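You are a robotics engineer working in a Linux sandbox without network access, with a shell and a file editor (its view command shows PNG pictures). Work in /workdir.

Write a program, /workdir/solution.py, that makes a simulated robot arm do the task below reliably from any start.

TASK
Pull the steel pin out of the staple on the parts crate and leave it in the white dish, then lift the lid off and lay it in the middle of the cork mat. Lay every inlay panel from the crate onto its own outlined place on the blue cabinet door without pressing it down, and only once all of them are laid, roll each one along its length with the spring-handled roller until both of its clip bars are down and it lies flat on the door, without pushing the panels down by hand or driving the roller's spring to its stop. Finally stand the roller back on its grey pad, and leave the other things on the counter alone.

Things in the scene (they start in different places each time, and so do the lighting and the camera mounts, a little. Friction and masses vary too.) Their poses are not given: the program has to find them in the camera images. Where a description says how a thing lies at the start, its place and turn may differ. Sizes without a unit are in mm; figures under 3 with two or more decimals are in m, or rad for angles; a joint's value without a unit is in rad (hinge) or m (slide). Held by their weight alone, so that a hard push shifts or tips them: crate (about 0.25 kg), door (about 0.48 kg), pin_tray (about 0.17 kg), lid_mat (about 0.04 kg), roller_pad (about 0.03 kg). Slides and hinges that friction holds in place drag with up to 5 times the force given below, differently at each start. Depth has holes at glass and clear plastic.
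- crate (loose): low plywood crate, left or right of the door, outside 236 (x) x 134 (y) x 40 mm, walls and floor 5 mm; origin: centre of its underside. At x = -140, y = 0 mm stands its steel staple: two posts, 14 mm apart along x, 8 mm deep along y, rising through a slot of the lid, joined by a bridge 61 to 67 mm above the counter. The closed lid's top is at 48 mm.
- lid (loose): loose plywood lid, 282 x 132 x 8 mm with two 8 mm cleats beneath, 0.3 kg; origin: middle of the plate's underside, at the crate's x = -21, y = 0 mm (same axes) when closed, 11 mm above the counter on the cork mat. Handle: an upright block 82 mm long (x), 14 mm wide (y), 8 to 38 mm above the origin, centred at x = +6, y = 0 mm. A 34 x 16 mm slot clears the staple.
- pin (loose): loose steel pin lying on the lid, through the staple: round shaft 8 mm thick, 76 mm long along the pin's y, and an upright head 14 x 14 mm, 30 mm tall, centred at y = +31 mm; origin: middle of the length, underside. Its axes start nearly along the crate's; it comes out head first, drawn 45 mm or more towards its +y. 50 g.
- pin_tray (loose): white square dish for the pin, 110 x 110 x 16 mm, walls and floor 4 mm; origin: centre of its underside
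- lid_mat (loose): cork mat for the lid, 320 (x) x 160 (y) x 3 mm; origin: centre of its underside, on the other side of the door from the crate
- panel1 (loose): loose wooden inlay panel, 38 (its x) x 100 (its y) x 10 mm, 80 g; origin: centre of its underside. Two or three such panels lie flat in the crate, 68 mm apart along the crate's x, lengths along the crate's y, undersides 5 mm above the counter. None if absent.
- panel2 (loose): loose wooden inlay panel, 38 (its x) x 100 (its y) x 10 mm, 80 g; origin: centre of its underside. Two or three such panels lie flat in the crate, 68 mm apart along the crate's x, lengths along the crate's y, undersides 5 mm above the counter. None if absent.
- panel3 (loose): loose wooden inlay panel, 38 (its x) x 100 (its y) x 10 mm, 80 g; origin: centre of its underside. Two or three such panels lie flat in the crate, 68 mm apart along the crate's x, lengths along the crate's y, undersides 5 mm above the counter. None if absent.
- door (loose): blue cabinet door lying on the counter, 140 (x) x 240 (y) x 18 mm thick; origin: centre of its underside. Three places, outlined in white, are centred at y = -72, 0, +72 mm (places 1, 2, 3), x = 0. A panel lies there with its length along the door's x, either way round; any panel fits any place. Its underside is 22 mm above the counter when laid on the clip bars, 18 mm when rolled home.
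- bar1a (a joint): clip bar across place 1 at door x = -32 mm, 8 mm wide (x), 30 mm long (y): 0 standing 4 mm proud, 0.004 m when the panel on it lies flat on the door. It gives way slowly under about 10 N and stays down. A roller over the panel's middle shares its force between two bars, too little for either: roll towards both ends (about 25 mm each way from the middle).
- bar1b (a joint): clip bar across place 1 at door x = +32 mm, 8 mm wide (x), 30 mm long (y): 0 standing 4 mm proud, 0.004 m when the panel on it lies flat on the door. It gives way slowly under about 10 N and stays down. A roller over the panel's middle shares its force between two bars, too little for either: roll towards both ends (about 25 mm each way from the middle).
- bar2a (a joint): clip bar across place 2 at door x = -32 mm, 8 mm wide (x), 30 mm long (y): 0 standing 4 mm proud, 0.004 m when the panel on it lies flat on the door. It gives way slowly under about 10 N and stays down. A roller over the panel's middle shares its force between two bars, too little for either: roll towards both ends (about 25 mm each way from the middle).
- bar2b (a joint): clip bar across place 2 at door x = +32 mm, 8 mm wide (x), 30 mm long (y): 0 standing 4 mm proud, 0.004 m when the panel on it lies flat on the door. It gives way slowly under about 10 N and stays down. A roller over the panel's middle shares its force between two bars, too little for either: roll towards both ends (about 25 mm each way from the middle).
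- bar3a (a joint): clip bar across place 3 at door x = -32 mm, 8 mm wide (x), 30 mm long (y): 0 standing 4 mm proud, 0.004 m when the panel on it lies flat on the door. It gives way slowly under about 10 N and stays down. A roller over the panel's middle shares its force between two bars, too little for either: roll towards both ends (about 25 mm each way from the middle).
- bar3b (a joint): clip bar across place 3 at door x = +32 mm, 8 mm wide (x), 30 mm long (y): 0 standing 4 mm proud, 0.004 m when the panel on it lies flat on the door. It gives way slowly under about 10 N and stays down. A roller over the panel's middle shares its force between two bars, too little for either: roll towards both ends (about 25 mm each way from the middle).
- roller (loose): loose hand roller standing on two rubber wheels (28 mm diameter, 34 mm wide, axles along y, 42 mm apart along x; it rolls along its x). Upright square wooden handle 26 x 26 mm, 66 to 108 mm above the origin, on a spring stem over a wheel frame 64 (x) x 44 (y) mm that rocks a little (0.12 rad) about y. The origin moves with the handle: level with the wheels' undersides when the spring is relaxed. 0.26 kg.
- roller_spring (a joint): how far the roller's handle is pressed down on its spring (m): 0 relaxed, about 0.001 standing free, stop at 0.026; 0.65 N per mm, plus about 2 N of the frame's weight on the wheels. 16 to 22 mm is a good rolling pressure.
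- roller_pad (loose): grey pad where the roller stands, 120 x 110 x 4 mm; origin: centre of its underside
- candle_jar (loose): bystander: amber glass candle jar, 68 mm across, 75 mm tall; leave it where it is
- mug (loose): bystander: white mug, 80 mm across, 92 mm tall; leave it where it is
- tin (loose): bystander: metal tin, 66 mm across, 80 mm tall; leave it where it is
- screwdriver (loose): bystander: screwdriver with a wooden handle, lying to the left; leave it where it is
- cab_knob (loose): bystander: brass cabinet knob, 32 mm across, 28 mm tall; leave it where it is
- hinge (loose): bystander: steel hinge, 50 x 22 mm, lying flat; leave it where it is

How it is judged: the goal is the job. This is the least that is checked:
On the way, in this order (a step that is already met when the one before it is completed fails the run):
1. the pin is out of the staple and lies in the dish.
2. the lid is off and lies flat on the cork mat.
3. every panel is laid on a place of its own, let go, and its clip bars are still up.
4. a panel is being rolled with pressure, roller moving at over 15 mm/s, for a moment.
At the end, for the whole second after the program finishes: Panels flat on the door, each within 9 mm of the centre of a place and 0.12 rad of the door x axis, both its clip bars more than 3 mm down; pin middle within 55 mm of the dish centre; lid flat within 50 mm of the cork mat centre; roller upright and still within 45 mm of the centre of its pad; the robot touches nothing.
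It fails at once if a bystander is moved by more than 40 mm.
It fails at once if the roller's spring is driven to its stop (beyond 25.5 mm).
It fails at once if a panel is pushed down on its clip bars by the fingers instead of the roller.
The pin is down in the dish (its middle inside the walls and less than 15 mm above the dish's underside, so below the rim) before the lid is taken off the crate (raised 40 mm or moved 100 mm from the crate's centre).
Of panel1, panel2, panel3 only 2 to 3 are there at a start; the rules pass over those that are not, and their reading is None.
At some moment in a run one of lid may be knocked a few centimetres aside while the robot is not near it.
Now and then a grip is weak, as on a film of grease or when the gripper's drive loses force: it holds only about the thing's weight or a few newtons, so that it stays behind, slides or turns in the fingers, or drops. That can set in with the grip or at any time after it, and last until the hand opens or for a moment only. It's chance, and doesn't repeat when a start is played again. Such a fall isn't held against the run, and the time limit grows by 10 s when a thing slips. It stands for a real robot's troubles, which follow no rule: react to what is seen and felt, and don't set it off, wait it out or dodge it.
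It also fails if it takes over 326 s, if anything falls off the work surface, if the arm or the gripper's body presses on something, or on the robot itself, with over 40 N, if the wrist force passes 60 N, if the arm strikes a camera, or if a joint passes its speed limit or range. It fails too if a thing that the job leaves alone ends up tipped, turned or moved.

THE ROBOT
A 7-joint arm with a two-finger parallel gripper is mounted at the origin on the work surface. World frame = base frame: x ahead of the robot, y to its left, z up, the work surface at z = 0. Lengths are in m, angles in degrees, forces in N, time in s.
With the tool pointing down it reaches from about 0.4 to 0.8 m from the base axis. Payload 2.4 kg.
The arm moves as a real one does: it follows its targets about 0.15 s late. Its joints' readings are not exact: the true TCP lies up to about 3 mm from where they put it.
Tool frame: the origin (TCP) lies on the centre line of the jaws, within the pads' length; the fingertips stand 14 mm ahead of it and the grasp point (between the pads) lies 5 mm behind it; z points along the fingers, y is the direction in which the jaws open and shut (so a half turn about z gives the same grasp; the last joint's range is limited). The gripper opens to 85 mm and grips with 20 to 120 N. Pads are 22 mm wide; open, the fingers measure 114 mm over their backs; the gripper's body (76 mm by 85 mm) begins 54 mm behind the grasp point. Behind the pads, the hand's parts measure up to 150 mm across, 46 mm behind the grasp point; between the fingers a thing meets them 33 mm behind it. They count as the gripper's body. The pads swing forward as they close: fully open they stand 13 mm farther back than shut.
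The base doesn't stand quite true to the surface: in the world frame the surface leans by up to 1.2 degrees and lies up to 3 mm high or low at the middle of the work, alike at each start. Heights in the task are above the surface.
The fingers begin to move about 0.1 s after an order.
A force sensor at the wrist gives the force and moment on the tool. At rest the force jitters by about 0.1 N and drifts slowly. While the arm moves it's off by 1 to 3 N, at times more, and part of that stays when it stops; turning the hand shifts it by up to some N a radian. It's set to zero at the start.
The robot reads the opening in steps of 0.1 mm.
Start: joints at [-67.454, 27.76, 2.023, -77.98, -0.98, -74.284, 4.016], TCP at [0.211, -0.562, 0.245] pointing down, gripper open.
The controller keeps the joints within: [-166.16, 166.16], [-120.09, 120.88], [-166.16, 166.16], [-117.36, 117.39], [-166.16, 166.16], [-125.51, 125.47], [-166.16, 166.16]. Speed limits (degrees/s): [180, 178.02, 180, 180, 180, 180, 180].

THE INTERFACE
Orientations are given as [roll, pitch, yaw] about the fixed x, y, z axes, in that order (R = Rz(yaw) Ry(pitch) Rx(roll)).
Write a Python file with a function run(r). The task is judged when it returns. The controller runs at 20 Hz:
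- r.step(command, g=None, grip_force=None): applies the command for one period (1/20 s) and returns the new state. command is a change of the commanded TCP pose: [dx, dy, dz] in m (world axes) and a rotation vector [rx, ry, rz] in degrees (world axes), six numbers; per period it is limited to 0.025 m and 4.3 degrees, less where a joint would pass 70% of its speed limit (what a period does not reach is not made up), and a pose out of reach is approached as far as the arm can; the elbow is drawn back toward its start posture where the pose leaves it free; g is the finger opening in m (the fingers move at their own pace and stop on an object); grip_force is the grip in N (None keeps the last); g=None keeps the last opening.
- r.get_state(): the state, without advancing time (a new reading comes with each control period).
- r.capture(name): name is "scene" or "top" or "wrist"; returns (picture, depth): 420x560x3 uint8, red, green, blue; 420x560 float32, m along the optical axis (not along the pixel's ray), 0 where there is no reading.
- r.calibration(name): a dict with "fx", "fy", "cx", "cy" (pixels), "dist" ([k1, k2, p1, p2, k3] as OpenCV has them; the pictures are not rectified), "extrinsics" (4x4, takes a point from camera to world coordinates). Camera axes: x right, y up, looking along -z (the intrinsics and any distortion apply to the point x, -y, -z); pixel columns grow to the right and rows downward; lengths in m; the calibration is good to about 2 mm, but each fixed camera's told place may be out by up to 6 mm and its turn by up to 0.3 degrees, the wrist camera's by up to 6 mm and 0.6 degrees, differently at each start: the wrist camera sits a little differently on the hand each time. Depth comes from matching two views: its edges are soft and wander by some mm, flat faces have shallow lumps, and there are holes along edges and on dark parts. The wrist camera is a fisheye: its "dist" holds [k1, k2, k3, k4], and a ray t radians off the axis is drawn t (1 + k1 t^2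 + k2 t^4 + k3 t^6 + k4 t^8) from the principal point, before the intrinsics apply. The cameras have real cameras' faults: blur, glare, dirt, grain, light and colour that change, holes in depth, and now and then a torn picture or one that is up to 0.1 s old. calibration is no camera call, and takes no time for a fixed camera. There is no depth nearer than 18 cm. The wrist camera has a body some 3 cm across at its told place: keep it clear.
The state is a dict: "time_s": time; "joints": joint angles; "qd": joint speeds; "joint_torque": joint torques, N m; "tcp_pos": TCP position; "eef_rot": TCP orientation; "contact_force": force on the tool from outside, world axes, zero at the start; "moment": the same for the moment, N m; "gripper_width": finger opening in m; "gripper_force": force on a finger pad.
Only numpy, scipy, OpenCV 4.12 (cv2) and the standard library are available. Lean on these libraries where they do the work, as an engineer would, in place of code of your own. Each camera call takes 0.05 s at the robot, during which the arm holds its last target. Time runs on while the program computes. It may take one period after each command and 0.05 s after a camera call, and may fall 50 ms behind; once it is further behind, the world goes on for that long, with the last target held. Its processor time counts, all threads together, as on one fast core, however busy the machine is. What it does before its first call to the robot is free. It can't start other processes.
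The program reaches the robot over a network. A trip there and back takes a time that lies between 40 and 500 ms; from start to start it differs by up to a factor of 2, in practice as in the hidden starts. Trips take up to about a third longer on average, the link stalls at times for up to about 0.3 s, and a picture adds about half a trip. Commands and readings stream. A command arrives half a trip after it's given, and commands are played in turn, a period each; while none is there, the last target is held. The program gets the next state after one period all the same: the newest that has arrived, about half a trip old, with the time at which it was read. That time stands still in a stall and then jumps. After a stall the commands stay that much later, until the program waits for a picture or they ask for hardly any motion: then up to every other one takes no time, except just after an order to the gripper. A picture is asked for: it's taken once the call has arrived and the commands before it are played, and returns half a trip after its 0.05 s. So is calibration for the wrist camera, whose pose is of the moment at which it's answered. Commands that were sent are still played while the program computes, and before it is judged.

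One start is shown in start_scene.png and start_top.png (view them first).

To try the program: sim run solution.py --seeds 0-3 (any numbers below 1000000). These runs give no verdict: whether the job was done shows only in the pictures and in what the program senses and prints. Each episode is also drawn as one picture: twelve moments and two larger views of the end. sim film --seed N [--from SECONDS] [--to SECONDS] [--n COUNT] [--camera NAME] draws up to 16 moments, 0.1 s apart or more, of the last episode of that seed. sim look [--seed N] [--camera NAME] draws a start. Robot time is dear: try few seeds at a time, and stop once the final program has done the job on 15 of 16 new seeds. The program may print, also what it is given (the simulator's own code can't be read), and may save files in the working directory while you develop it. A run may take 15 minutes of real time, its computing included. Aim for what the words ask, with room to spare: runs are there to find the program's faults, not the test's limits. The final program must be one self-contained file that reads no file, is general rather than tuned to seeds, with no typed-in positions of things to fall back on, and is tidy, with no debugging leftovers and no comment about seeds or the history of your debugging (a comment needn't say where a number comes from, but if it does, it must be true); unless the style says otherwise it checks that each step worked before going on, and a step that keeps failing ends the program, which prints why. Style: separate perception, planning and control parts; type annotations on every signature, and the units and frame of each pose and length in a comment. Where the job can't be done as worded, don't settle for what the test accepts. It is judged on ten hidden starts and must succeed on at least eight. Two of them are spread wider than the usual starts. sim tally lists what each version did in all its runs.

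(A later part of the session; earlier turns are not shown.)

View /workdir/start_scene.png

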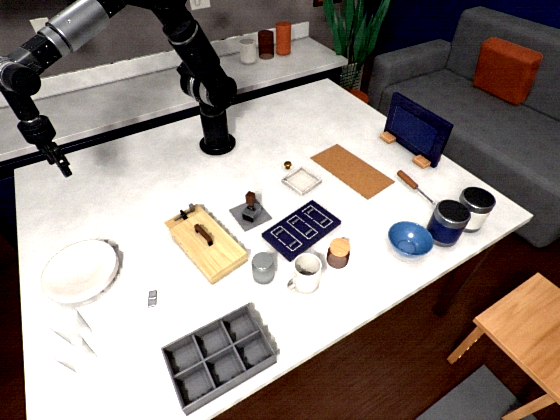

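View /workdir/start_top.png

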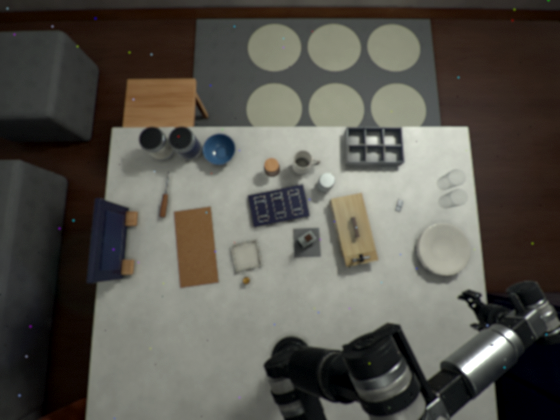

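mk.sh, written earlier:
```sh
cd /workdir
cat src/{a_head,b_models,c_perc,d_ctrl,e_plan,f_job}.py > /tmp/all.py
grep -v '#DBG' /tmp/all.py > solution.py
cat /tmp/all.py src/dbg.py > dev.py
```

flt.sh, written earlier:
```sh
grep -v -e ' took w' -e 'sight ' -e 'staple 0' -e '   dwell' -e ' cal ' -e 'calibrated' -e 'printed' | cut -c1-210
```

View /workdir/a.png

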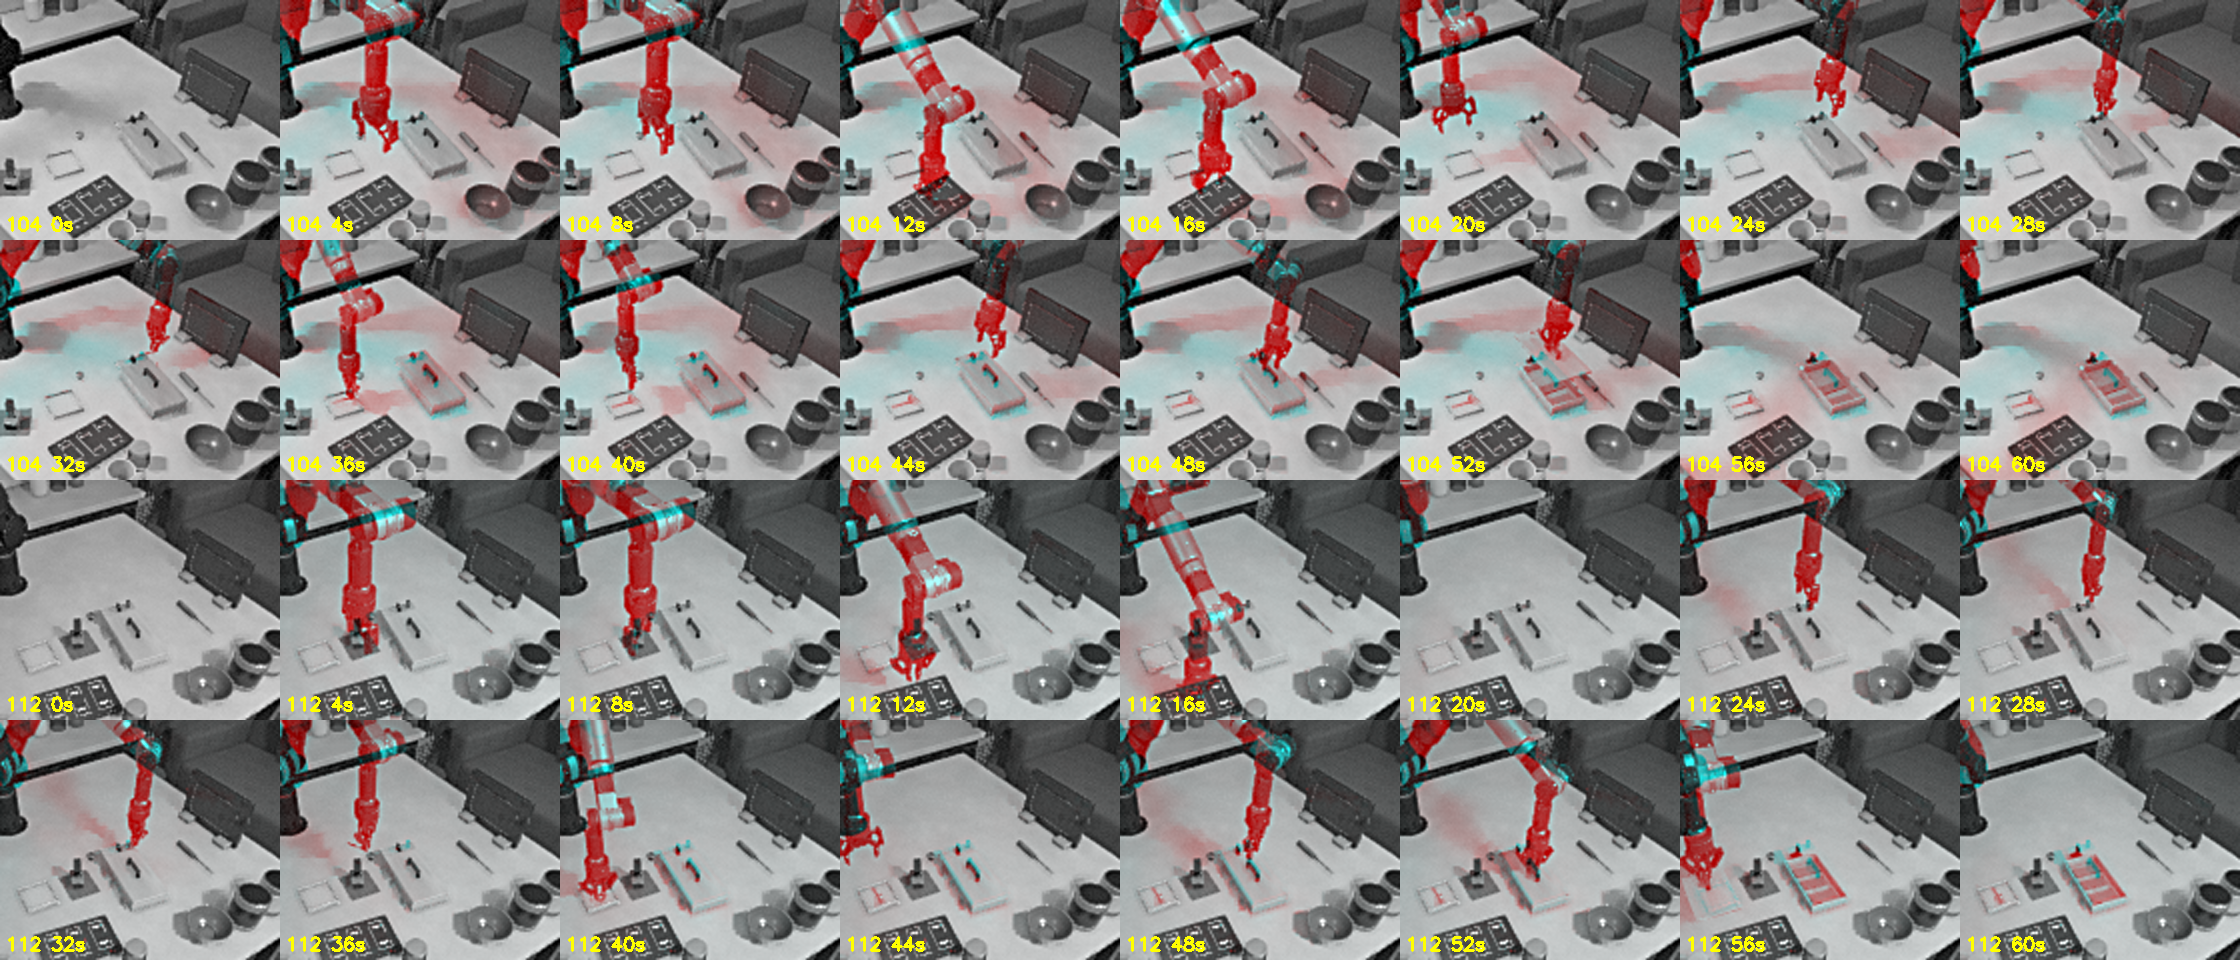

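```bash
cd /workdir && cat src/f_job.py && cat src/d_ctrl.py
```

```bash
cd /workdir && cat src/a_head.py src/e_plan.py; cat ed.py mk.sh flt.sh mont.py; md5sum solution.py
```

```text
# ======================================================================================
# The job
# ======================================================================================

TRIES = 4                                   # of any one step
FEWEST_PANELS = 2
DRAW = 0.055                                # m from the staple to the middle of the drawn pin
STROKE = 0.024                              # m each way from a panel's middle
LAID, STILL_LAID = 0.0045, 0.0075           # m from a place's centre: when laying, and after rolling
FLAT = 0.0006                               # m between a rolled panel and the door, at either clip bar
CENTRED = 0.015                             # m from the middle of the mat or pad


def raised(frame: Pose, height: float) -> Pose:
    """The frame moved straight up in the world (m)."""
    return pose(z=height) @ frame


class Job:
    """The steps of the task. Each one looks, acts, looks again, and repeats until its result is seen."""

    def __init__(self, robot: Any) -> None:
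        self.arm = Arm(robot)
        self.cameras = Cameras(self.arm)
        self.layout = survey([self.cameras.fixed("top"), self.cameras.fixed("scene")])
        self.held: tuple[Shape, Grasp] | None = None
        self.let_go: Pose = self.arm.hand()     # the hand when it last parted with a thing

    def say(self, text: str) -> None:
        """Print a line of progress."""
        print(f"[{self.arm.time():5.1f} s] {text}")

    # ---- Moving, looking and handling -------------------------------------------------

    def level(self, frame: Pose) -> float:
        """Height of a frame's origin above the counter (m)."""
        return float(relative(self.layout.counter, frame)[2, 3])

    def slipped(self) -> bool:
        """Whether the fingers have closed on where the held thing was."""
        return self.held is not None and self.arm.width() < self.held[1].width - 0.005

    def travel(self, goal: Pose) -> bool:
        """Go up, over the obstacles and down to the hand pose `goal`. False if the load is lost on the way."""
        arm, start = self.arm, self.arm.target
        if self.held is None:
            speed = FAST
            height = max(0.09, crossing_height(obstacles(self.layout, None), start, goal, HAND_RADIUS, 0.02))
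        else:
            shape, grasp = self.held
            speed = grasp.speed
            below = grasp.hand[2, 3] + grasp.slack + 0.006 + (LID_THICK if shape is LID else 0.0)
            height = crossing_height(obstacles(self.layout, shape), start, goal, grasp.radius, below)
        radius = HAND_RADIUS if self.held is None else self.held[1].radius
        corners = [raised(end, max(0.0, height + radius * np.sin(lean(end, self.layout.counter)) - self.level(end)))
                   for end in (start, goal)]
        for corner in (*corners, goal):
            if not np.allclose(corner, arm.target, atol=1e-4) and not arm.move(corner, speed, self.slipped):
                break
        else:
            arm.trim(goal)
        if self.slipped():
            self.say("the load has slipped out of the fingers")
            self.release()
            return False
        return True

    def look(self, target: Pose, height: float, distance: float) -> tuple[View, Pose]:
        """A wrist view from `distance` (m) above the point `height` (m) over the counter at `target`,
        with the target's y across the picture; and the counter's plane as that view shows it."""
        if self.held is None:
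            self.arm.preset(0.085)
        aim = easiest(onto(self.layout.counter, target, height))
        self.travel(viewpoint(self.cameras.mount, aim, distance))
        return self.glance()

    def glance(self) -> tuple[View, Pose]:
        """A wrist view from where the hand rests, and the counter's plane as it shows it."""
        view = self.cameras.wrist()
        return view, view.counter(self.layout.counter, 0.0006)

    def sight(self, name: str, shape: Shape, guess: Pose, distance: float, span: float, across: float = 0.0
              ) -> tuple[View, Pose]:
        """Look closely at a thing that stands on the counter near `guess`, within `span` (rad) of its
        turn, the hand turned by `across` (rad). Returns the view and the thing's pose."""
        for attempt in range(TRIES):
            view, counter = self.look(guess @ pose(yaw=across), shape[0].top, distance + 0.03 * attempt)
            match = locate(view, shape, onto(counter, guess), 0.04 + 0.02 * attempt, span)
            self.say(f'sight {name} {match.score:.2f} {match.pose[:3,3]} off {apart(match.pose,guess):.4f}') #DBG
            if match.score > 0.4:
                return view, match.pose
        raise StepFailed(f"the wrist camera does not find the {name}")

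    def take(self, shape: Shape, thing: Pose, grasp: Grasp) -> bool:
        """Come down on a thing along its z and grip it. False, with the hand drawn back, if that fails."""
        arm, hand = self.arm, thing @ grasp.hand
        clear = max(face.top for face in shape) - grasp.hand[2, 3] + 0.005
        arm.preset(grasp.opening, grasp.force)
        askew = lean(thing, self.layout.counter) > 0.1
        self.travel(hand @ pose(z=clear + 0.02 * askew))
        past_top = hand @ pose(z=0.0 if askew else max(0.0, clear - 0.014))
        touch = arm.feel(past_top, limit=2.5, overrun=0.003)
        if touch is None and past_top[2, 3] > hand[2, 3]:
            touch = arm.feel(hand, limit=3.0, overrun=0.008)
        blocked = touch is not None and relative(hand, touch)[2, 3] > 0.75 * grasp.slack
        if touch is not None and not blocked:
            arm.move(touch @ pose(z=0.0025), NEAR)      # the pads swing down as they shut
        if not blocked and shape is PANEL and self.level(thing) > DOOR_TOP:
            arm.fingers(grasp.width + 0.002, 20.0)      # shutting from wide open drives the pads down on the bars
        if not blocked and abs(arm.fingers(0.0, grasp.force) - grasp.width) < 0.004:
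            self.held = (shape, grasp)
            self.say(f'took w={arm.width():.4f} touch={touch is not None} err={relative(hand,arm.hand())[:3,3]*1000} F={arm.force()}') #DBG
            return True
        self.say("the fingers met something on the way down" if blocked else f"missed: gripped {arm.width():.3f} m")
        self.let_go = arm.hand()
        arm.fingers(grasp.opening)
        arm.move(hand @ pose(z=clear), NEAR)
        return False

    def release(self) -> None:
        """Open the fingers just enough to come free."""
        self.let_go = self.arm.hand()
        if self.held is not None:
            self.arm.fingers(self.held[1].opening)
        self.held = None

    def put(self, goal: Pose, limit: float, overrun: float) -> None:
        """Carry the held thing over `goal`, lower it until it bears with `limit` (N), and let go.
        The hand may run on by `overrun` (m) after the touch."""
        grasp = self.held[1]
        hand = goal @ grasp.hand
        if self.travel(hand @ pose(z=grasp.slack + 0.003)):
            touch = self.arm.feel(hand @ pose(z=-0.0012), limit, overrun)
            self.say(f'put touch={None if touch is None else relative(hand,touch)[:3,3]*1000} w={self.arm.width():.4f}') #DBG
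            if touch is not None:
                self.arm.move(touch @ pose(z=0.0004), NEAR)
            self.release()
            self.arm.move(self.arm.target @ pose(z=0.035), 2 * NEAR)

    def lift_free(self, height: float, limit: float) -> bool:
        """Raise the held thing by `height` (m). If it is caught (`limit`, N) put it back and return False."""
        start = self.arm.target
        if self.arm.feel(start @ pose(z=height), limit, overrun=0.006) is None:
            return True
        self.say("caught while lifting")
        self.arm.feel(start, limit, overrun=0.003)
        self.release()
        return False

    # ---- Calibration ------------------------------------------------------------------

    def calibrate(self) -> None:
        """Find the wrist camera's true place on the hand: sideways and in tilt by viewing the door with the
        hand at three turns, and in height by touching the door."""
        arm, cameras, layout = self.arm, self.cameras, self.layout
        for _ in range(TRIES):
            above = easiest(layout.door, 4) @ pose(z=0.25)
            hands, sightings = [], []
            for turn in (-1.45, 0.0, 1.45):
                self.travel(above @ pose(yaw=turn))
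                view, counter = self.glance()
                hands.append(arm.hand())
                sightings.append(locate(view, DOOR, onto(counter, layout.door), 0.04, 0.3).pose)
            mount, disagreement = mount_correction(hands, cameras.mount, sightings)
            self.say(f'cal {(mount-cameras.mount)[:3,3]*1000} {disagreement*1000:.2f} rot {Rotation.from_matrix(mount[:3,:3]@cameras.mount[:3,:3].T).as_rotvec(degrees=True)}') #DBG
            if disagreement < 0.0015:
                break
        else:
            raise StepFailed("the wrist camera's views of the door do not agree")
        door = hands[1] @ mount @ relative(hands[1] @ cameras.mount, sightings[1])
        cameras.mount, layout.counter = mount, onto(door, layout.counter)
        layout.door = easiest(self.sight("door", DOOR, door, 0.27, 0.1)[1])

        top = easiest(layout.door, 4) @ pose(z=DOOR_TOP)
        arm.preset(0.0)
        self.travel(top @ pose(z=0.011))
        touch = arm.feel(top @ pose(z=-0.011), limit=2.5, overrun=0.0012)
        if touch is None:
            raise StepFailed("the fingers do not meet the door where the camera shows it")
        error = float(relative(top, touch)[2, 3])
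        cameras.mount = pose(z=error) @ mount
        layout.counter, layout.door = onto(raised(layout.door, error), layout.counter), raised(layout.door, error)
        arm.move(top @ pose(z=0.03), NEAR)
        self.say(f'touch {error*1000:.2f} trip {arm.trip:.3f}') #DBG
        self.say("wrist camera calibrated")

    # ---- Pin --------------------------------------------------------------------------

    def find_lid(self, spots: Sequence[Pose]) -> tuple[View, Pose]:
        """Update the lid's pose, looking for it around each of the spots in turn, at first closely and then
        from higher up. Returns a view from straight above it and the counter in that view."""
        queue = [(spots[0], 0.29), *((spot, 0.40) for spot in spots)]
        for _ in range(2 * len(queue)):
            if not queue:
                break
            spot, distance = queue.pop(0)
            view, counter = self.look(spot @ pose(yaw=np.pi / 2), max(self.level(spot), LID_CLOSED), distance)
            found = find_plates(view, LID, 0.45)
            if found:
                lid = self.layout.lid = max((align(view, LID, found[0].pose @ pose(yaw=turn)) for turn in (0, np.pi)),
                                            key=lambda match: match.score).pose
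                self.say(f'lid {found[0].score:.2f} {lid[:3,3]} {relative(counter,lid)[2,3]:.4f} lean {lean(counter,lid):.3f} yaw {yaw_of(lid):.3f}') #DBG
                if distance < 0.3 and apart(lid, spot) < 0.07:
                    return view, counter
                queue.insert(0, (lid, 0.29))
        raise StepFailed("the lid is nowhere to be seen")

    def find_crate(self) -> None:
        """Update the pose of the closed crate, telling its ends apart by the staple."""
        for _ in range(TRIES):
            view, counter = self.find_lid([self.layout.lid])
            ends = [self.layout.lid @ pose(yaw=turn) for turn in (0, np.pi)]
            scores = [locate(view, STAPLE, end @ pose(STAPLE_X, 0, LID_THICK), 0.008, 0.0).score for end in ends]
            self.say(f'staple {scores}') #DBG
            if max(scores) > 0.25:
                self.layout.crate = onto(counter, ends[int(np.argmax(scores))] @ pose(CRATE_X))
                return
        raise StepFailed("the staple is not seen on the lid")

    def find_pin_at_staple(self) -> tuple[View, Pose, Shape] | None:
        """A view of the pin standing on the closed lid, its pose and its shape; None if it is not there."""
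        layout = self.layout
        for distance in (0.22, 0.25):
            self.find_crate()
            view, _ = self.look(layout.staple() @ pose(y=0.02, yaw=np.pi / 2), LID_CLOSED + LID[1].top, distance)
            staple = onto(seat(view, LID[0], layout.lid), layout.staple(), LID_THICK)
            seen = locate(view, STAPLE, staple, 0.03, 0.0)
            if seen.score > 0.5:            # the crate may have been knocked since the look before
                layout.crate = pose(*(seen.pose - staple)[:3, 3]) @ layout.crate
            pin = locate(view, PIN, staple @ pose(y=0.02), 0.05, 0.8)
            self.say(f'pin {pin.score:.2f} st {seen.score:.2f} {relative(staple,pin.pose)[:3,3]*1000} {yaw_of(relative(staple,pin.pose)):.3f}') #DBG
            if pin.score > 0.5:
                return view, pin.pose, PIN
        return None

    def find_loose_pin(self) -> tuple[View, Pose, Shape]:
        """A view of the pin wherever it fell, its pose and the way it lies."""
        beside_staple = self.layout.staple() @ pose(y=0.08)
        for spot in (self.let_go, self.let_go @ pose(yaw=np.pi / 2), self.layout.dish, beside_staple, self.layout.door):
            view, counter = self.look(spot, 0.02, 0.29)
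            match, shape = find_fallen_pin(view, counter, spot)
            self.say(f'fallen pin {match.score:.2f} {match.pose[:3,3]} {shape is PIN}') #DBG
            if match.score > 0.42:
                level = float(relative(counter, match.pose)[2, 3])
                view, counter = self.look(match.pose @ pose(yaw=np.pi / 2), level + 0.03, 0.22)
                match = locate(view, shape, onto(counter, match.pose, level), 0.01, 0.3)
                if match.score > 0.42:
                    return view, match.pose, shape
        raise StepFailed("the pin is nowhere to be seen")

    def draw_pin(self, pin: Pose) -> bool:
        """Draw the held pin along its length until its tail is clear of the staple, if it is in it."""
        across, along = relative(pin, self.layout.staple())[:2, 3]     # m, pin frame
        if self.level(pin) < LID_CLOSED or abs(across) > 0.025 or abs(along) > DRAW:
            return True
        start = self.arm.target @ pose(z=0.002)
        self.arm.move(start, NEAR)
        drawn = start.copy()
        drawn[:3, 3] += pin[:3, 1] * (along + DRAW)
        if self.arm.feel(drawn, limit=10.0, overrun=0.007) is None and not self.slipped():
            return self.lift_free(height=0.012, limit=3.5)
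        self.say("the pin did not come out")
        self.release()
        return False

    def pin_in_dish(self) -> bool:
        """Update the dish's pose and say whether the pin lies in it."""
        view, self.layout.dish = self.sight("dish", DISH, easiest(self.layout.dish, 4), 0.25, np.pi / 2)
        return lies_in_dish(view, self.layout.dish)

    def stow_pin(self, closed: bool) -> None:
< truncated lines 272-451 >
...       return True
            self.say("the roller has slid in the fingers")
            if not self.slipped():
                self.regrip(home @ pose(0, press.along, 0.75 * proud))
            if self.slipped():
                self.release()
        if self.held is None:
            self.layout.roller = onto(self.layout.counter, self.let_go, DOOR_TOP)
        return False

    def regrip(self, standing: Pose) -> None:
        """Grip the roller afresh where it stands between the fingers; `standing` is the hand's pose for it."""
        arm, grasp = self.arm, self.held[1]
        arm.fingers(grasp.width + 0.004)
        arm.move(standing, NEAR)
        arm.fingers(0.0, grasp.force)

    def proud_panels(self, count: int) -> list[Pose]:
        """The panels that do not yet lie flat on the door; any that was pushed off its place is laid again."""
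        for _ in range(TRIES):
            view, laid, loose = self.sort_panels(STILL_LAID)
            if len(laid) >= count:
                gaps = [gap_under(view, self.layout.door, panel) for panel in laid]
                self.say(f'gaps {np.array(gaps).ravel()*1000}') #DBG
                self.say(f"after rolling the panels are {self.describe(laid)}")
                return [panel for panel, gap in zip(laid, gaps) if max(gap) > FLAT]
            self.say("a panel is no longer on its place")
            if not loose:
                view, loose = self.find_stray_panels()
            self.move_panel(view, loose[0], laid)
        raise StepFailed("a panel could not be brought back to its place")

    def roll_panels(self, panels: list[Pose]) -> None:
        """Roll the laid panels until each lies flat, and stand the roller back on its pad."""
        layout, proud = self.layout, panels
        view, counter = self.find_roller()
        pad = locate(view, PAD, onto(counter, layout.pad), 0.05, np.pi)
        self.say(f'pad {pad.score:.2f}') #DBG
        if pad.score < 0.3:
            raise StepFailed("the roller's pad is not seen")
        layout.pad = pad.pose
        self.take_roller(seen=True)
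        for attempt in range(TRIES):
            for panel in sorted(proud, key=lambda panel: relative(layout.door, panel)[1, 3]):
                for _ in range(2):
                    if self.held is None:
                        self.take_roller()
                    if self.roll(panel, 0.6 + attempt):
                        break
            self.park_roller()
            proud = self.proud_panels(len(panels))
            if not proud:
                self.say("every panel lies flat")
                return
        raise StepFailed("a panel stays proud of the door")

    def park_roller(self) -> None:
        """See to it that the roller stands in the middle of its pad."""
        layout = self.layout
        for _ in range(TRIES):
            if self.held is None:
                self.take_roller()
            roller = self.arm.target @ np.linalg.inv(self.held[1].hand)
            goal = layout.pad @ pose(z=PAD_TOP, yaw=yaw_of(relative(layout.pad, roller)))
            self.put(goal @ pose(z=-0.002), limit=2.8, overrun=0.005)
            layout.roller = onto(layout.counter, self.let_go, PAD_TOP)
            _, counter = self.find_roller()
            off = apart(layout.roller, layout.pad)
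            if off < CENTRED and lean(layout.roller, counter) < 0.06:
                self.say(f"the roller stands {1000 * off:.0f} mm from the middle of its pad")
                return
        raise StepFailed("the roller could not be stood on its pad")

    # ---- All of it --------------------------------------------------------------------

    def do(self) -> None:
        """The whole task, in order."""
        self.calibrate()
        _, self.layout.mat = self.sight("mat", MAT, self.layout.mat, 0.32, 0.6, np.pi / 2)
        self.stow_pin(closed=True)
        self.lay_lid()
        self.roll_panels(self.lay_panels())
        self.stow_pin(closed=False)         # either may have been knocked since
        self.lay_lid()


def run(r: Any) -> None:
    """Do the task with the robot `r`; print why if it cannot be finished."""
    try:
        Job(r).do()
        print("Done.")
    except StepFailed as failure:
        print(f"Stopped: {failure}.")
# ======================================================================================
# Control
# ======================================================================================

PERIOD = 0.05                               # s
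TOOL_IN_HAND = rigid(Rotation.from_rotvec([np.pi, 0, 0]), np.array([0, 0, 0.014]))
HAND_IN_TOOL = np.linalg.inv(TOOL_IN_HAND)
FAST, NEAR = 0.35, 0.08                     # m/s: with an empty hand, and close to things
ACCELERATION = 0.9                          # m/s^2
TURN_RATE = 1.3                             # rad/s
SPRING_RATE, FRAME_WEIGHT = 650.0, 2.0      # N/m and N: the roller's spring, and its frame on the wheels
SQUEEZE = 0.0205                            # m: the spring's compression while rolling
DEEPEST = 0.0215                            # m: the most it is ever asked for on a panel that lies flat
ROLL_SPEED = 0.035                          # m/s
SERVO_LAG = 0.30                            # s from the last command until the arm is at rest


def angles_of(hand: Pose) -> Array:
    """Roll, pitch and yaw (rad), the yaw within a half turn of the hand's bearing from the base,
    so that a path between two such sets never takes the last joint through its stop."""
    angles = Rotation.from_matrix(hand[:3, :3]).as_euler("xyz")
    bearing = np.arctan2(hand[1, 3], hand[0, 3])
    angles[2] = bearing + wrap(angles[2] - bearing)
    return angles


class Arm:
    """Streams straight moves of the hand frame, works the gripper and reads the wrist force."""

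    def __init__(self, robot: Any) -> None:
        self.robot = robot
        self.state: dict[str, Any] = robot.get_state()
        self.target: Pose = self.hand()     # where the commands sent so far take the hand
        self.trip = 0.1                     # s there and back over the network, as last measured

    def hand(self) -> Pose:
        """The hand's pose by the joints' readings."""
        tool = rigid(Rotation.from_euler("xyz", self.state["eef_rot"], degrees=True), self.state["tcp_pos"])
        return tool @ HAND_IN_TOOL

    def time(self) -> float:
        """Time of the latest reading (s)."""
        return float(self.state["time_s"])

    def force(self) -> Array:
        """Force on the hand from outside (N, world axes), with the sensor's drifting offset."""
        return np.asarray(self.state["contact_force"], float)

    def width(self) -> float:
        """Opening of the fingers (m)."""
        return float(self.state["gripper_width"])

    def step(self, goal: Pose) -> None:
        """Command the hand to `goal`, one period's travel away."""
        start, end = self.target @ TOOL_IN_HAND, goal @ TOOL_IN_HAND
        turn = Rotation.from_matrix(end[:3, :3] @ start[:3, :3].T).as_rotvec(degrees=True)
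        self.state = self.robot.step([*(end[:3, 3] - start[:3, 3]), *turn])
        self.target = goal

    def hold(self, seconds: float) -> Array:
        """Stay put until the readings are this much newer; returns their mean force (N, world axes)."""
        until, forces = self.time() + seconds - 0.01, []
        while self.time() < until:
            self.step(self.target)
            forces.append(self.force())
        return np.mean(forces, axis=0)

    def move(self, goal: Pose, speed: float = FAST, stop: Callable[[], bool] | None = None) -> bool:
        """Stream a straight move at up to `speed` (m/s). Returns False if `stop` cut it short."""
        start, first = self.target[:3, 3], angles_of(self.target)
        shift, turn = goal[:3, 3] - start, angles_of(goal) - first
        length, angle = np.linalg.norm(shift), np.linalg.norm(turn)
        cruise = max(length / speed, angle / TURN_RATE, PERIOD)
        ramp = max(length / cruise / ACCELERATION, 0.3 * angle / cruise / TURN_RATE, PERIOD)
        shares = np.convolve(np.ones(int(np.ceil(cruise / PERIOD))), np.ones(int(np.ceil(ramp / PERIOD))))
        for done in np.cumsum(shares) / shares.sum():
            self.step(rigid(Rotation.from_euler("xyz", first + done * turn), start + done * shift))
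            if stop is not None and stop():
                return False
        return True

    def settle(self, stop: Callable[[], bool] | None = None) -> bool:
        """Wait until all commands are played and the arm rests. Returns False if `stop` came true."""
        asked = self.time()
        self.robot.calibration("wrist")     # answered only after the commands before it
        self.state = self.robot.get_state()
        played = self.time()
        self.trip += 0.3 * (played - asked - self.trip)
        moving = True
        while self.time() < played + SERVO_LAG or (moving and self.time() < played + 1):
            if stop is not None and stop():
                return False
            before = self.hand()
            self.step(self.target)
            moving = np.abs(self.hand() - before).max() > 0.0004
        return True

    def trim(self, goal: Pose) -> None:
        """Come to rest in free space and make up whatever the arm fell short of `goal` by."""
        for _ in range(3):
            self.settle()
            self.target = self.hand()
            if np.linalg.norm(self.target[:3, 3] - goal[:3, 3]) < 0.002 and lean(self.target, goal) < 0.02:
                return
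            print('trim',self.time(),self.target[:3,3]-goal[:3,3],lean(self.target,goal),self.state['joints']) #DBG
            self.move(goal, NEAR)
        self.settle()
        self.target = self.hand()

    def feel(self, goal: Pose, limit: float, overrun: float) -> Pose | None:
        """Move from rest towards `goal` until something resists with `limit` (N), so slowly that the
        network's delay lets the hand run on by about `overrun` (m). Returns the hand's pose at that
        touch, to which it has gone back, or None if the way was free."""
        speed = overrun / (self.trip + 2 * PERIOD)
        ahead = goal[:3, 3] - self.target[:3, 3]
        ahead /= np.linalg.norm(ahead) + 1e-9
        offset = self.hold(2 * PERIOD)

        def resisted() -> bool:
            return bool((offset - self.force()) @ ahead > limit)

        if self.move(goal, speed, resisted) and self.settle(resisted):
            return None
        touch = self.hand()
        self.move(touch, FAST)
        self.settle()
        return touch

    def preset(self, width: float, force: float = 40.0) -> None:
        """Order an opening (m) and a grip force (N) without waiting for the fingers."""
        self.state = self.robot.step([0.0] * 6, g=width, grip_force=force)

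    def fingers(self, width: float, force: float = 40.0) -> float:
        """Order an opening (m) and a grip force (N) and wait for the fingers. Returns the opening (m)."""
        self.preset(width, force)
        self.settle()
        for _ in range(20):
            before = self.width()
            self.hold(2 * PERIOD)
            if abs(self.width() - before) < 0.0003:
                break
        return self.width()


class Press:
    """Keeps the held roller's spring at a set compression, by the wrist force, as the panel under it sinks."""

    def __init__(self, arm: Arm, home: Pose, hanging: float) -> None:
        """`home` is the hand when the wheels just touch the middle of the panel lying flat on the door;
        `hanging` is the vertical force reading (N) while the roller hangs free."""
        self.arm, self.home, self.hanging = arm, home, hanging
        self.along = 0.0                    # m from the panel's middle, along the hand's y
        self.depth = -float(relative(home, arm.target)[2, 3])   # m of the commanded hand below `home`

    def squeeze(self) -> float:
        """The spring's compression (m)."""
        return float(self.arm.force()[2] - self.hanging - FRAME_WEIGHT) / SPRING_RATE

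    def surface(self) -> float:
        """How far the panel under the wheels is above lying flat (m)."""
        return float(relative(self.home, self.arm.hand())[2, 3]) + self.squeeze()

    def firm(self) -> bool:
        """Whether the roller presses about as hard as it should."""
        return self.squeeze() > 0.015

    def step(self, along: float) -> None:
        """One period: roll to `along` (m) and correct the pressure."""
        gain = 0.4 * PERIOD / (self.arm.trip + SERVO_LAG)
        self.along, self.depth = along, min(self.depth + gain * (SQUEEZE - self.squeeze()), DEEPEST)
        self.arm.step(self.home @ pose(0, along, -self.depth))

    def start(self, proud: float) -> None:
        """Press down on the middle of a panel that stands `proud` (m) of the door."""
        self.depth = SQUEEZE - proud
        self.arm.move(self.home @ pose(z=-self.depth), ROLL_SPEED)
        self.arm.settle()

    def roll_to(self, along: float) -> bool:
        """Roll to `along` (m). False if the pressure is lost."""
        count = int(np.ceil(abs(along - self.along) / ROLL_SPEED / PERIOD))
        for waypoint in np.linspace(self.along, along, count + 1)[1:]:
            self.step(waypoint)
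            if not self.firm():
                return False
        return True

    def dwell(self, least: float) -> bool:
        """Stay for `least` seconds or more, until the panel stops sinking. False if the pressure is lost."""
        heights: list[float] = []
        while len(heights) * PERIOD < least + 3.0 and self.firm():
            self.step(self.along)
            heights.append(self.surface())
            if len(heights) * PERIOD > least and np.mean(heights[-12:-6]) - np.mean(heights[-6:]) < 0.0001:
                break
        print('   dwell',len(heights),np.round(np.array(heights[::4])*1000,1),round(self.squeeze()*1000,1),round(self.depth*1000,1)) #DBG
        return self.firm()


class Cameras:
    """Takes views, and keeps the wrist camera's place on the hand."""

    def __init__(self, arm: Arm) -> None:
        self.arm = arm
        calibration = arm.robot.calibration("wrist")
        self.lens = Lens(calibration, fisheye=True)
        self.mount: Pose = relative(arm.hand(), np.asarray(calibration["extrinsics"]))  # camera in the hand frame

    def fixed(self, name: str) -> View:
        """A view from a fixed camera, averaged over a few pictures."""
        calibration = self.arm.robot.calibration(name)
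        depths = [self.arm.robot.capture(name)[1] for _ in range(3)]
        return View(Lens(calibration, fisheye=False), depths, np.asarray(calibration["extrinsics"]), 0.8)

    def wrist(self) -> View:
        """A view from the wrist camera; the arm must be at rest."""
        depth = self.arm.robot.capture("wrist")[1]
        self.arm.state = self.arm.robot.get_state()
        return View(self.lens, [fill_shadows(depth, float(self.lens.focal[0]))], self.arm.hand() @ self.mount, 0.7)
```

```text
"""Unpin and open the crate, lay its inlay panels on the cabinet door and roll them home.

Units: metres, radians, newtons and seconds throughout, bare numbers included; degrees only at the
robot's interface and millimetres only in printed text.
A Pose is a 4x4 matrix that takes points from a thing's own frame to the world (base) frame,
unless its comment names other frames. Things have the frames given in the task, z up.
The hand frame has its origin between the tips of the shut fingers, z up the fingers, y along the
jaws' travel and x towards the wrist camera.

Parts: geometry, models of the things, perception (depth pictures to poses), control (poses to
commands), planning (grasps and clearances) and the job that strings them together.
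"""
from __future__ import annotations

from dataclasses import dataclass, replace
from typing import Any, Callable, Sequence

import cv2
import numpy as np
from scipy.optimize import least_squares
from scipy.spatial import cKDTree
from scipy.spatial.transform import Rotation

Array = np.ndarray
Pose = np.ndarray

cv2.setNumThreads(1)


class StepFailed(Exception):
    """A step of the job cannot be completed; the message says why."""


# ======================================================================================
# Geometry
# ======================================================================================

def pose(x: float = 0.0, y: float = 0.0, z: float = 0.0, yaw: float = 0.0) -> Pose:
    """A shift (m) with a turn about z (rad), in whatever frame it is multiplied onto."""
    c, s = np.cos(yaw), np.sin(yaw)
    return np.array([[c, -s, 0, x], [s, c, 0, y], [0, 0, 1, z], [0, 0, 0, 1.0]])


def rigid(rotation: Rotation, position: Array) -> Pose:
    """The pose with this rotation and position (m)."""
    result = np.eye(4)
    result[:3, :3], result[:3, 3] = rotation.as_matrix(), position
    return result


def relative(frame: Pose, thing: Pose) -> Pose:
    """The pose of `thing` in `frame`."""
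    return np.linalg.solve(frame, thing)


def into(frame: Pose, points: Array) -> Array:
    """World points (m) in the coordinates of `frame` (m)."""
    return (points - frame[:3, 3].astype(points.dtype)) @ frame[:3, :3].astype(points.dtype)


def out_of(frame: Pose, points: Array) -> Array:
    """Points of `frame` (m) in world coordinates (m)."""
    return points @ frame[:3, :3].T.astype(points.dtype) + frame[:3, 3].astype(points.dtype)


def yaw_of(frame: Pose) -> float:
    """Heading of the frame's x axis (rad)."""
    return float(np.arctan2(frame[1, 0], frame[0, 0]))


def wrap(angle: float, period: float = 2 * np.pi) -> float:
    """The angle (rad) brought within half a period of zero."""
    return (angle + period / 2) % period - period / 2


def apart(a: Pose, b: Pose) -> float:
    """Horizontal distance between two origins (m)."""
    return float(np.linalg.norm(a[:2, 3] - b[:2, 3]))


def lean(a: Pose, b: Pose) -> float:
    """Angle between the z axes of two frames (rad)."""
    return float(np.arccos(np.clip(a[:3, 2] @ b[:3, 2], -1, 1)))


def plane_frame(origin: Array, normal: Array, yaw: float = 0.0) -> Pose:
    """The frame at `origin` (m, world) with z along the upward `normal` and x heading `yaw` (rad)."""
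    z = normal * np.sign(normal[2]) / np.linalg.norm(normal)
    x = np.cross([-np.sin(yaw), np.cos(yaw), 0.0], z)
    x /= np.linalg.norm(x)
    return rigid(Rotation.from_matrix(np.column_stack([x, np.cross(z, x), z])), origin)


def onto(plane: Pose, thing: Pose, height: float = 0.0) -> Pose:
    """`thing` with its place and heading kept, set level `height` (m) above the plane's z = 0."""
    local = relative(plane, thing)
    return plane @ pose(local[0, 3], local[1, 3], height, yaw_of(local))


def refit_plane(frame: Pose, points: Array, bands: Sequence[float]) -> Pose:
    """`frame` raised and tilted onto the points (m, world) that lie within ever narrower bands (m)."""
    local = into(frame, points).astype(float)
    design = np.column_stack([local[:, :2], np.ones(len(local))])
    plane = np.zeros(3)
    for band in bands:
        near = np.abs(local[:, 2] - design @ plane) < band
        if near.sum() < 30:
            break
        plane = np.linalg.lstsq(design[near], local[near, 2], rcond=None)[0]
    return frame @ plane_frame(np.array([0, 0, plane[2]]), np.array([-plane[0], -plane[1], 1]))


# ======================================================================================
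# Planning
# ======================================================================================

HAND_RADIUS = 0.060                         # m about the hand's axis, at the open fingers
NEAREST = 0.41                              # m from the base axis: nearer in, the elbow has to swing far out
WRIST_RANGE = 2.2                           # rad between the hand's yaw and its bearing from the base


@dataclass(frozen=True)
class Grasp:
    """How a thing is held."""
    hand: Pose                              # the hand in the thing's frame
    width: float                            # m between the pads when it is held
    opening: float                          # m between the pads on the way in and out
    force: float                            # N
    radius: float                           # m about the hand's axis that the thing takes up
    slack: float                            # m by which it can slide down and still be held
    speed: float                            # m/s at which it is carried

    def turned(self) -> Grasp:
        """The same grasp with the jaws swapped."""
        return replace(self, hand=self.hand @ pose(yaw=np.pi))


PIN_GRASP = Grasp(pose(0, PIN_HEAD_Y, 0.008, np.pi / 2),
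                  width=0.014, opening=0.032, force=40.0, radius=0.070, slack=0.018, speed=0.25)
LID_GRASP = Grasp(pose(0.003, 0, 0.012),
                  width=0.014, opening=0.040, force=50.0, radius=0.160, slack=0.024, speed=0.25)
PANEL_GRASP = Grasp(pose(0, 0, 0.001, np.pi / 2),
                    width=PANEL_WIDTH, opening=0.047, force=40.0, radius=0.055, slack=0.007, speed=0.20)
ROLLER_GRASP = Grasp(pose(0, 0, 0.073, np.pi / 2),
                     width=0.026, opening=0.050, force=100.0, radius=0.040, slack=0.008, speed=0.12)


def pin_grasps(shape: Shape) -> list[Grasp]:
    """Grasps on the pin, upright or on its side, in order of preference: by the head, then by the shaft."""
    by_shaft = [replace(PIN_GRASP, hand=pose(0, along, 0.001, np.pi / 2), width=0.008, opening=0.024, slack=0.012)
                for along in (0.008, -0.015)]
    if shape is PIN:
        return [PIN_GRASP, replace(PIN_GRASP, hand=pose(0, PIN_HEAD_Y, 0.012), slack=0.014), *by_shaft]
    head = pose(*shape[0].centre, 0.002, np.pi / 2)
    return [replace(PIN_GRASP, hand=head, width=0.030, opening=0.044, slack=0.012), *by_shaft]


def panel_grasps() -> list[Grasp]:
    """Grasps across a panel in order of preference, from its middle outwards."""
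    return [replace(PANEL_GRASP, hand=pose(y=along) @ PANEL_GRASP.hand, opening=opening, radius=0.055 + abs(along))
            for along in (0.0, 0.012, -0.012, 0.024, -0.024) for opening in (0.047, 0.043)]


def clearest(view: View, thing: Pose, grasps: Sequence[Grasp]) -> Grasp:
    """The first of the grasps whose fingers and knuckles come down on nothing, or else on least."""
    points = view.sample(2)

    def hits(grasp: Grasp) -> int:
        local = into(thing @ grasp.hand, points)                # m, hand frame
        x, y, z = np.abs(local[:, 0]), np.abs(local[:, 1]), local[:, 2]
        fingers = (z > 0.003) & (x < 0.013) & (y > grasp.width / 2 + 0.003) & (y < grasp.opening / 2 + 0.013)
        knuckles = (z > 0.040) & (x < 0.020) & (y < grasp.opening / 2 + 0.033)
        body = (z > 0.066) & (x < 0.045) & (y < 0.075)
        return max(8, int(np.sum(fingers | knuckles | body)))   # a few stray readings are no obstacle

    return min(grasps, key=hits)


def strain(hand: Pose) -> float:
    """How far the last joint is from the middle of its range at this hand pose (rad)."""
    return abs(wrap(yaw_of(hand) - np.arctan2(hand[1, 3], hand[0, 3])))


def easiest(frame: Pose, sides: int = 2) -> Pose:
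    """Among a frame's equal turns about its z, the one that strains the last joint least."""
    return min((frame @ pose(yaw=2 * np.pi * k / sides) for k in range(sides)), key=strain)


def nearest_turn(hand: Pose, present: Pose) -> Pose:
    """The hand pose or its half turn, whichever is nearer the present one and within the wrist's range."""
    return min((hand, hand @ pose(yaw=np.pi)),
               key=lambda option: (strain(option) > WRIST_RANGE, abs(angles_of(option)[2] - angles_of(present)[2])))


def plan_transfer(thing: Pose, grasp: Grasp, goal: Pose, sides: int) -> tuple[Grasp, Pose]:
    """Which way round to grasp a thing, and which of the goal's equal turns to put it down in."""
    def cost(option: tuple[Grasp, Pose]) -> float:
        start, end = thing @ option[0].hand, option[1] @ option[0].hand
        turn = abs(angles_of(end)[2] - angles_of(start)[2])
        cramped = max(0.0, NEAREST + 0.02 - float(np.hypot(*end[:2, 3])))
        return max(strain(start), strain(end)) + 0.5 * turn + 100 * cramped

    return min(((way, goal @ pose(yaw=2 * np.pi * k / sides))
                for way in (grasp, grasp.turned()) for k in range(sides)), key=cost)


def viewpoint(mount: Pose, target: Pose, distance: float) -> Pose:
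    """The hand pose, with the target's yaw, that shows it from `distance` (m) above, clear of the fingers."""
    hand = target @ pose(0.12 * distance - mount[0, 3], -mount[1, 3], distance - mount[2, 3])
    hand[2, 3] = max(hand[2, 3], ROLLER_TOP + 0.025)
    hand[:2, 3] *= max(1.0, (NEAREST - 0.01) / np.hypot(*hand[:2, 3]))
    return hand


def obstacles(layout: Layout, carried: Shape | None) -> Array:
    """Points over everything on the counter but the carried thing: x, y (m, world), height (m)."""
    def level(thing: Pose) -> float:
        return float(relative(layout.counter, thing)[2, 3])

    boxes = [(layout.crate, CRATE[0].size, LID_CLOSED),
             (layout.staple(), STAPLE[0].size, STAPLE_TOP),
             (layout.door, DOOR[0].size, DOOR_TOP + BAR_PROUD + PANEL_THICK),
             (layout.dish, DISH[0].size, DISH_FLOOR + PIN[0].top)]
    for shape, thing in ((LID, layout.lid), (ROLLER, layout.roller)):
        if shape is not carried:
            boxes += [(thing @ pose(*face.centre), face.size, level(thing) + face.top) for face in shape]
    points = [layout.clutter]
    for thing, size, top in boxes:
        x, y = np.meshgrid(*(np.linspace(-side / 2, side / 2, 2 + int(side / 0.02)) for side in size))
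        spots = out_of(thing, np.column_stack([x.ravel(), y.ravel(), np.zeros(x.size)]))
        points.append(np.column_stack([spots[:, :2], np.full(x.size, top)]))
    return np.concatenate(points)


def crossing_height(points: Array, start: Pose, end: Pose, radius: float, below: float) -> float:
    """Fingertip height above the counter (m) for going straight from `start` to `end` over the
    obstacle `points`, with a load of `radius` (m) that needs `below` (m) under the fingertips."""
    line = end[:2, 3] - start[:2, 3]
    offsets = points[:, :2] - start[:2, 3]
    along = np.clip(offsets @ line / (line @ line + 1e-9), 0, 1)
    aside = np.linalg.norm(offsets - along[:, None] * line, axis=1)
    # The load, the fingers, and the knuckles and camera, which are wider but higher up.
    parts = [(radius + 0.012, below), (HAND_RADIUS, 0.012), (0.105, -0.040)]
    return max(points[aside < reach, 2].max(initial=0.0) + room for reach, room in parts)


def sub(p,a,b):
    s=open(p).read();assert s.count(a)==1,(p,a,s.count(a));open(p,'w').write(s.replace(a,b))
def span(p,a,b,new):
    s=open(p).read();i=s.index(a);j=s.index(b,i);open(p,'w').write(s[:i]+new+s[j:])
m='src/b_models.py';pc='src/c_perc.py';c='src/d_ctrl.py';pl='src/e_plan.py';j='src/f_job.py'
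cd /workdir
cat src/{a_head,b_models,c_perc,d_ctrl,e_plan,f_job}.py > /tmp/all.py
grep -v '#DBG' /tmp/all.py > solution.py
cat /tmp/all.py src/dbg.py > dev.py
grep -v -e ' took w' -e 'sight ' -e 'staple 0' -e '   dwell' -e ' cal ' -e 'calibrated' -e 'printed' | cut -c1-210
import cv2,numpy as np,sys,glob
t=[]
for s in sys.argv[1:]:
    im=cv2.imread(sorted(glob.glob(f'pics/film_*_{s}.png'))[-1])
    a=cv2.resize(im[30:200,20:290],(476,300));b=cv2.resize(im[480:650,920:1190],(476,300))
    c=cv2.resize(im[785:1005,710:1110],(545,300));cv2.putText(a,s,(5,290),0,.8,(0,255,255),2)
    t.append(np.hstack([a,b,c]))
cv2.imwrite('a.png',np.vstack(t[:4]));cv2.imwrite('b.png',np.vstack(t[4:]))
3e88218b87dddb8ff770f3e6c12712d1  solution.py
```

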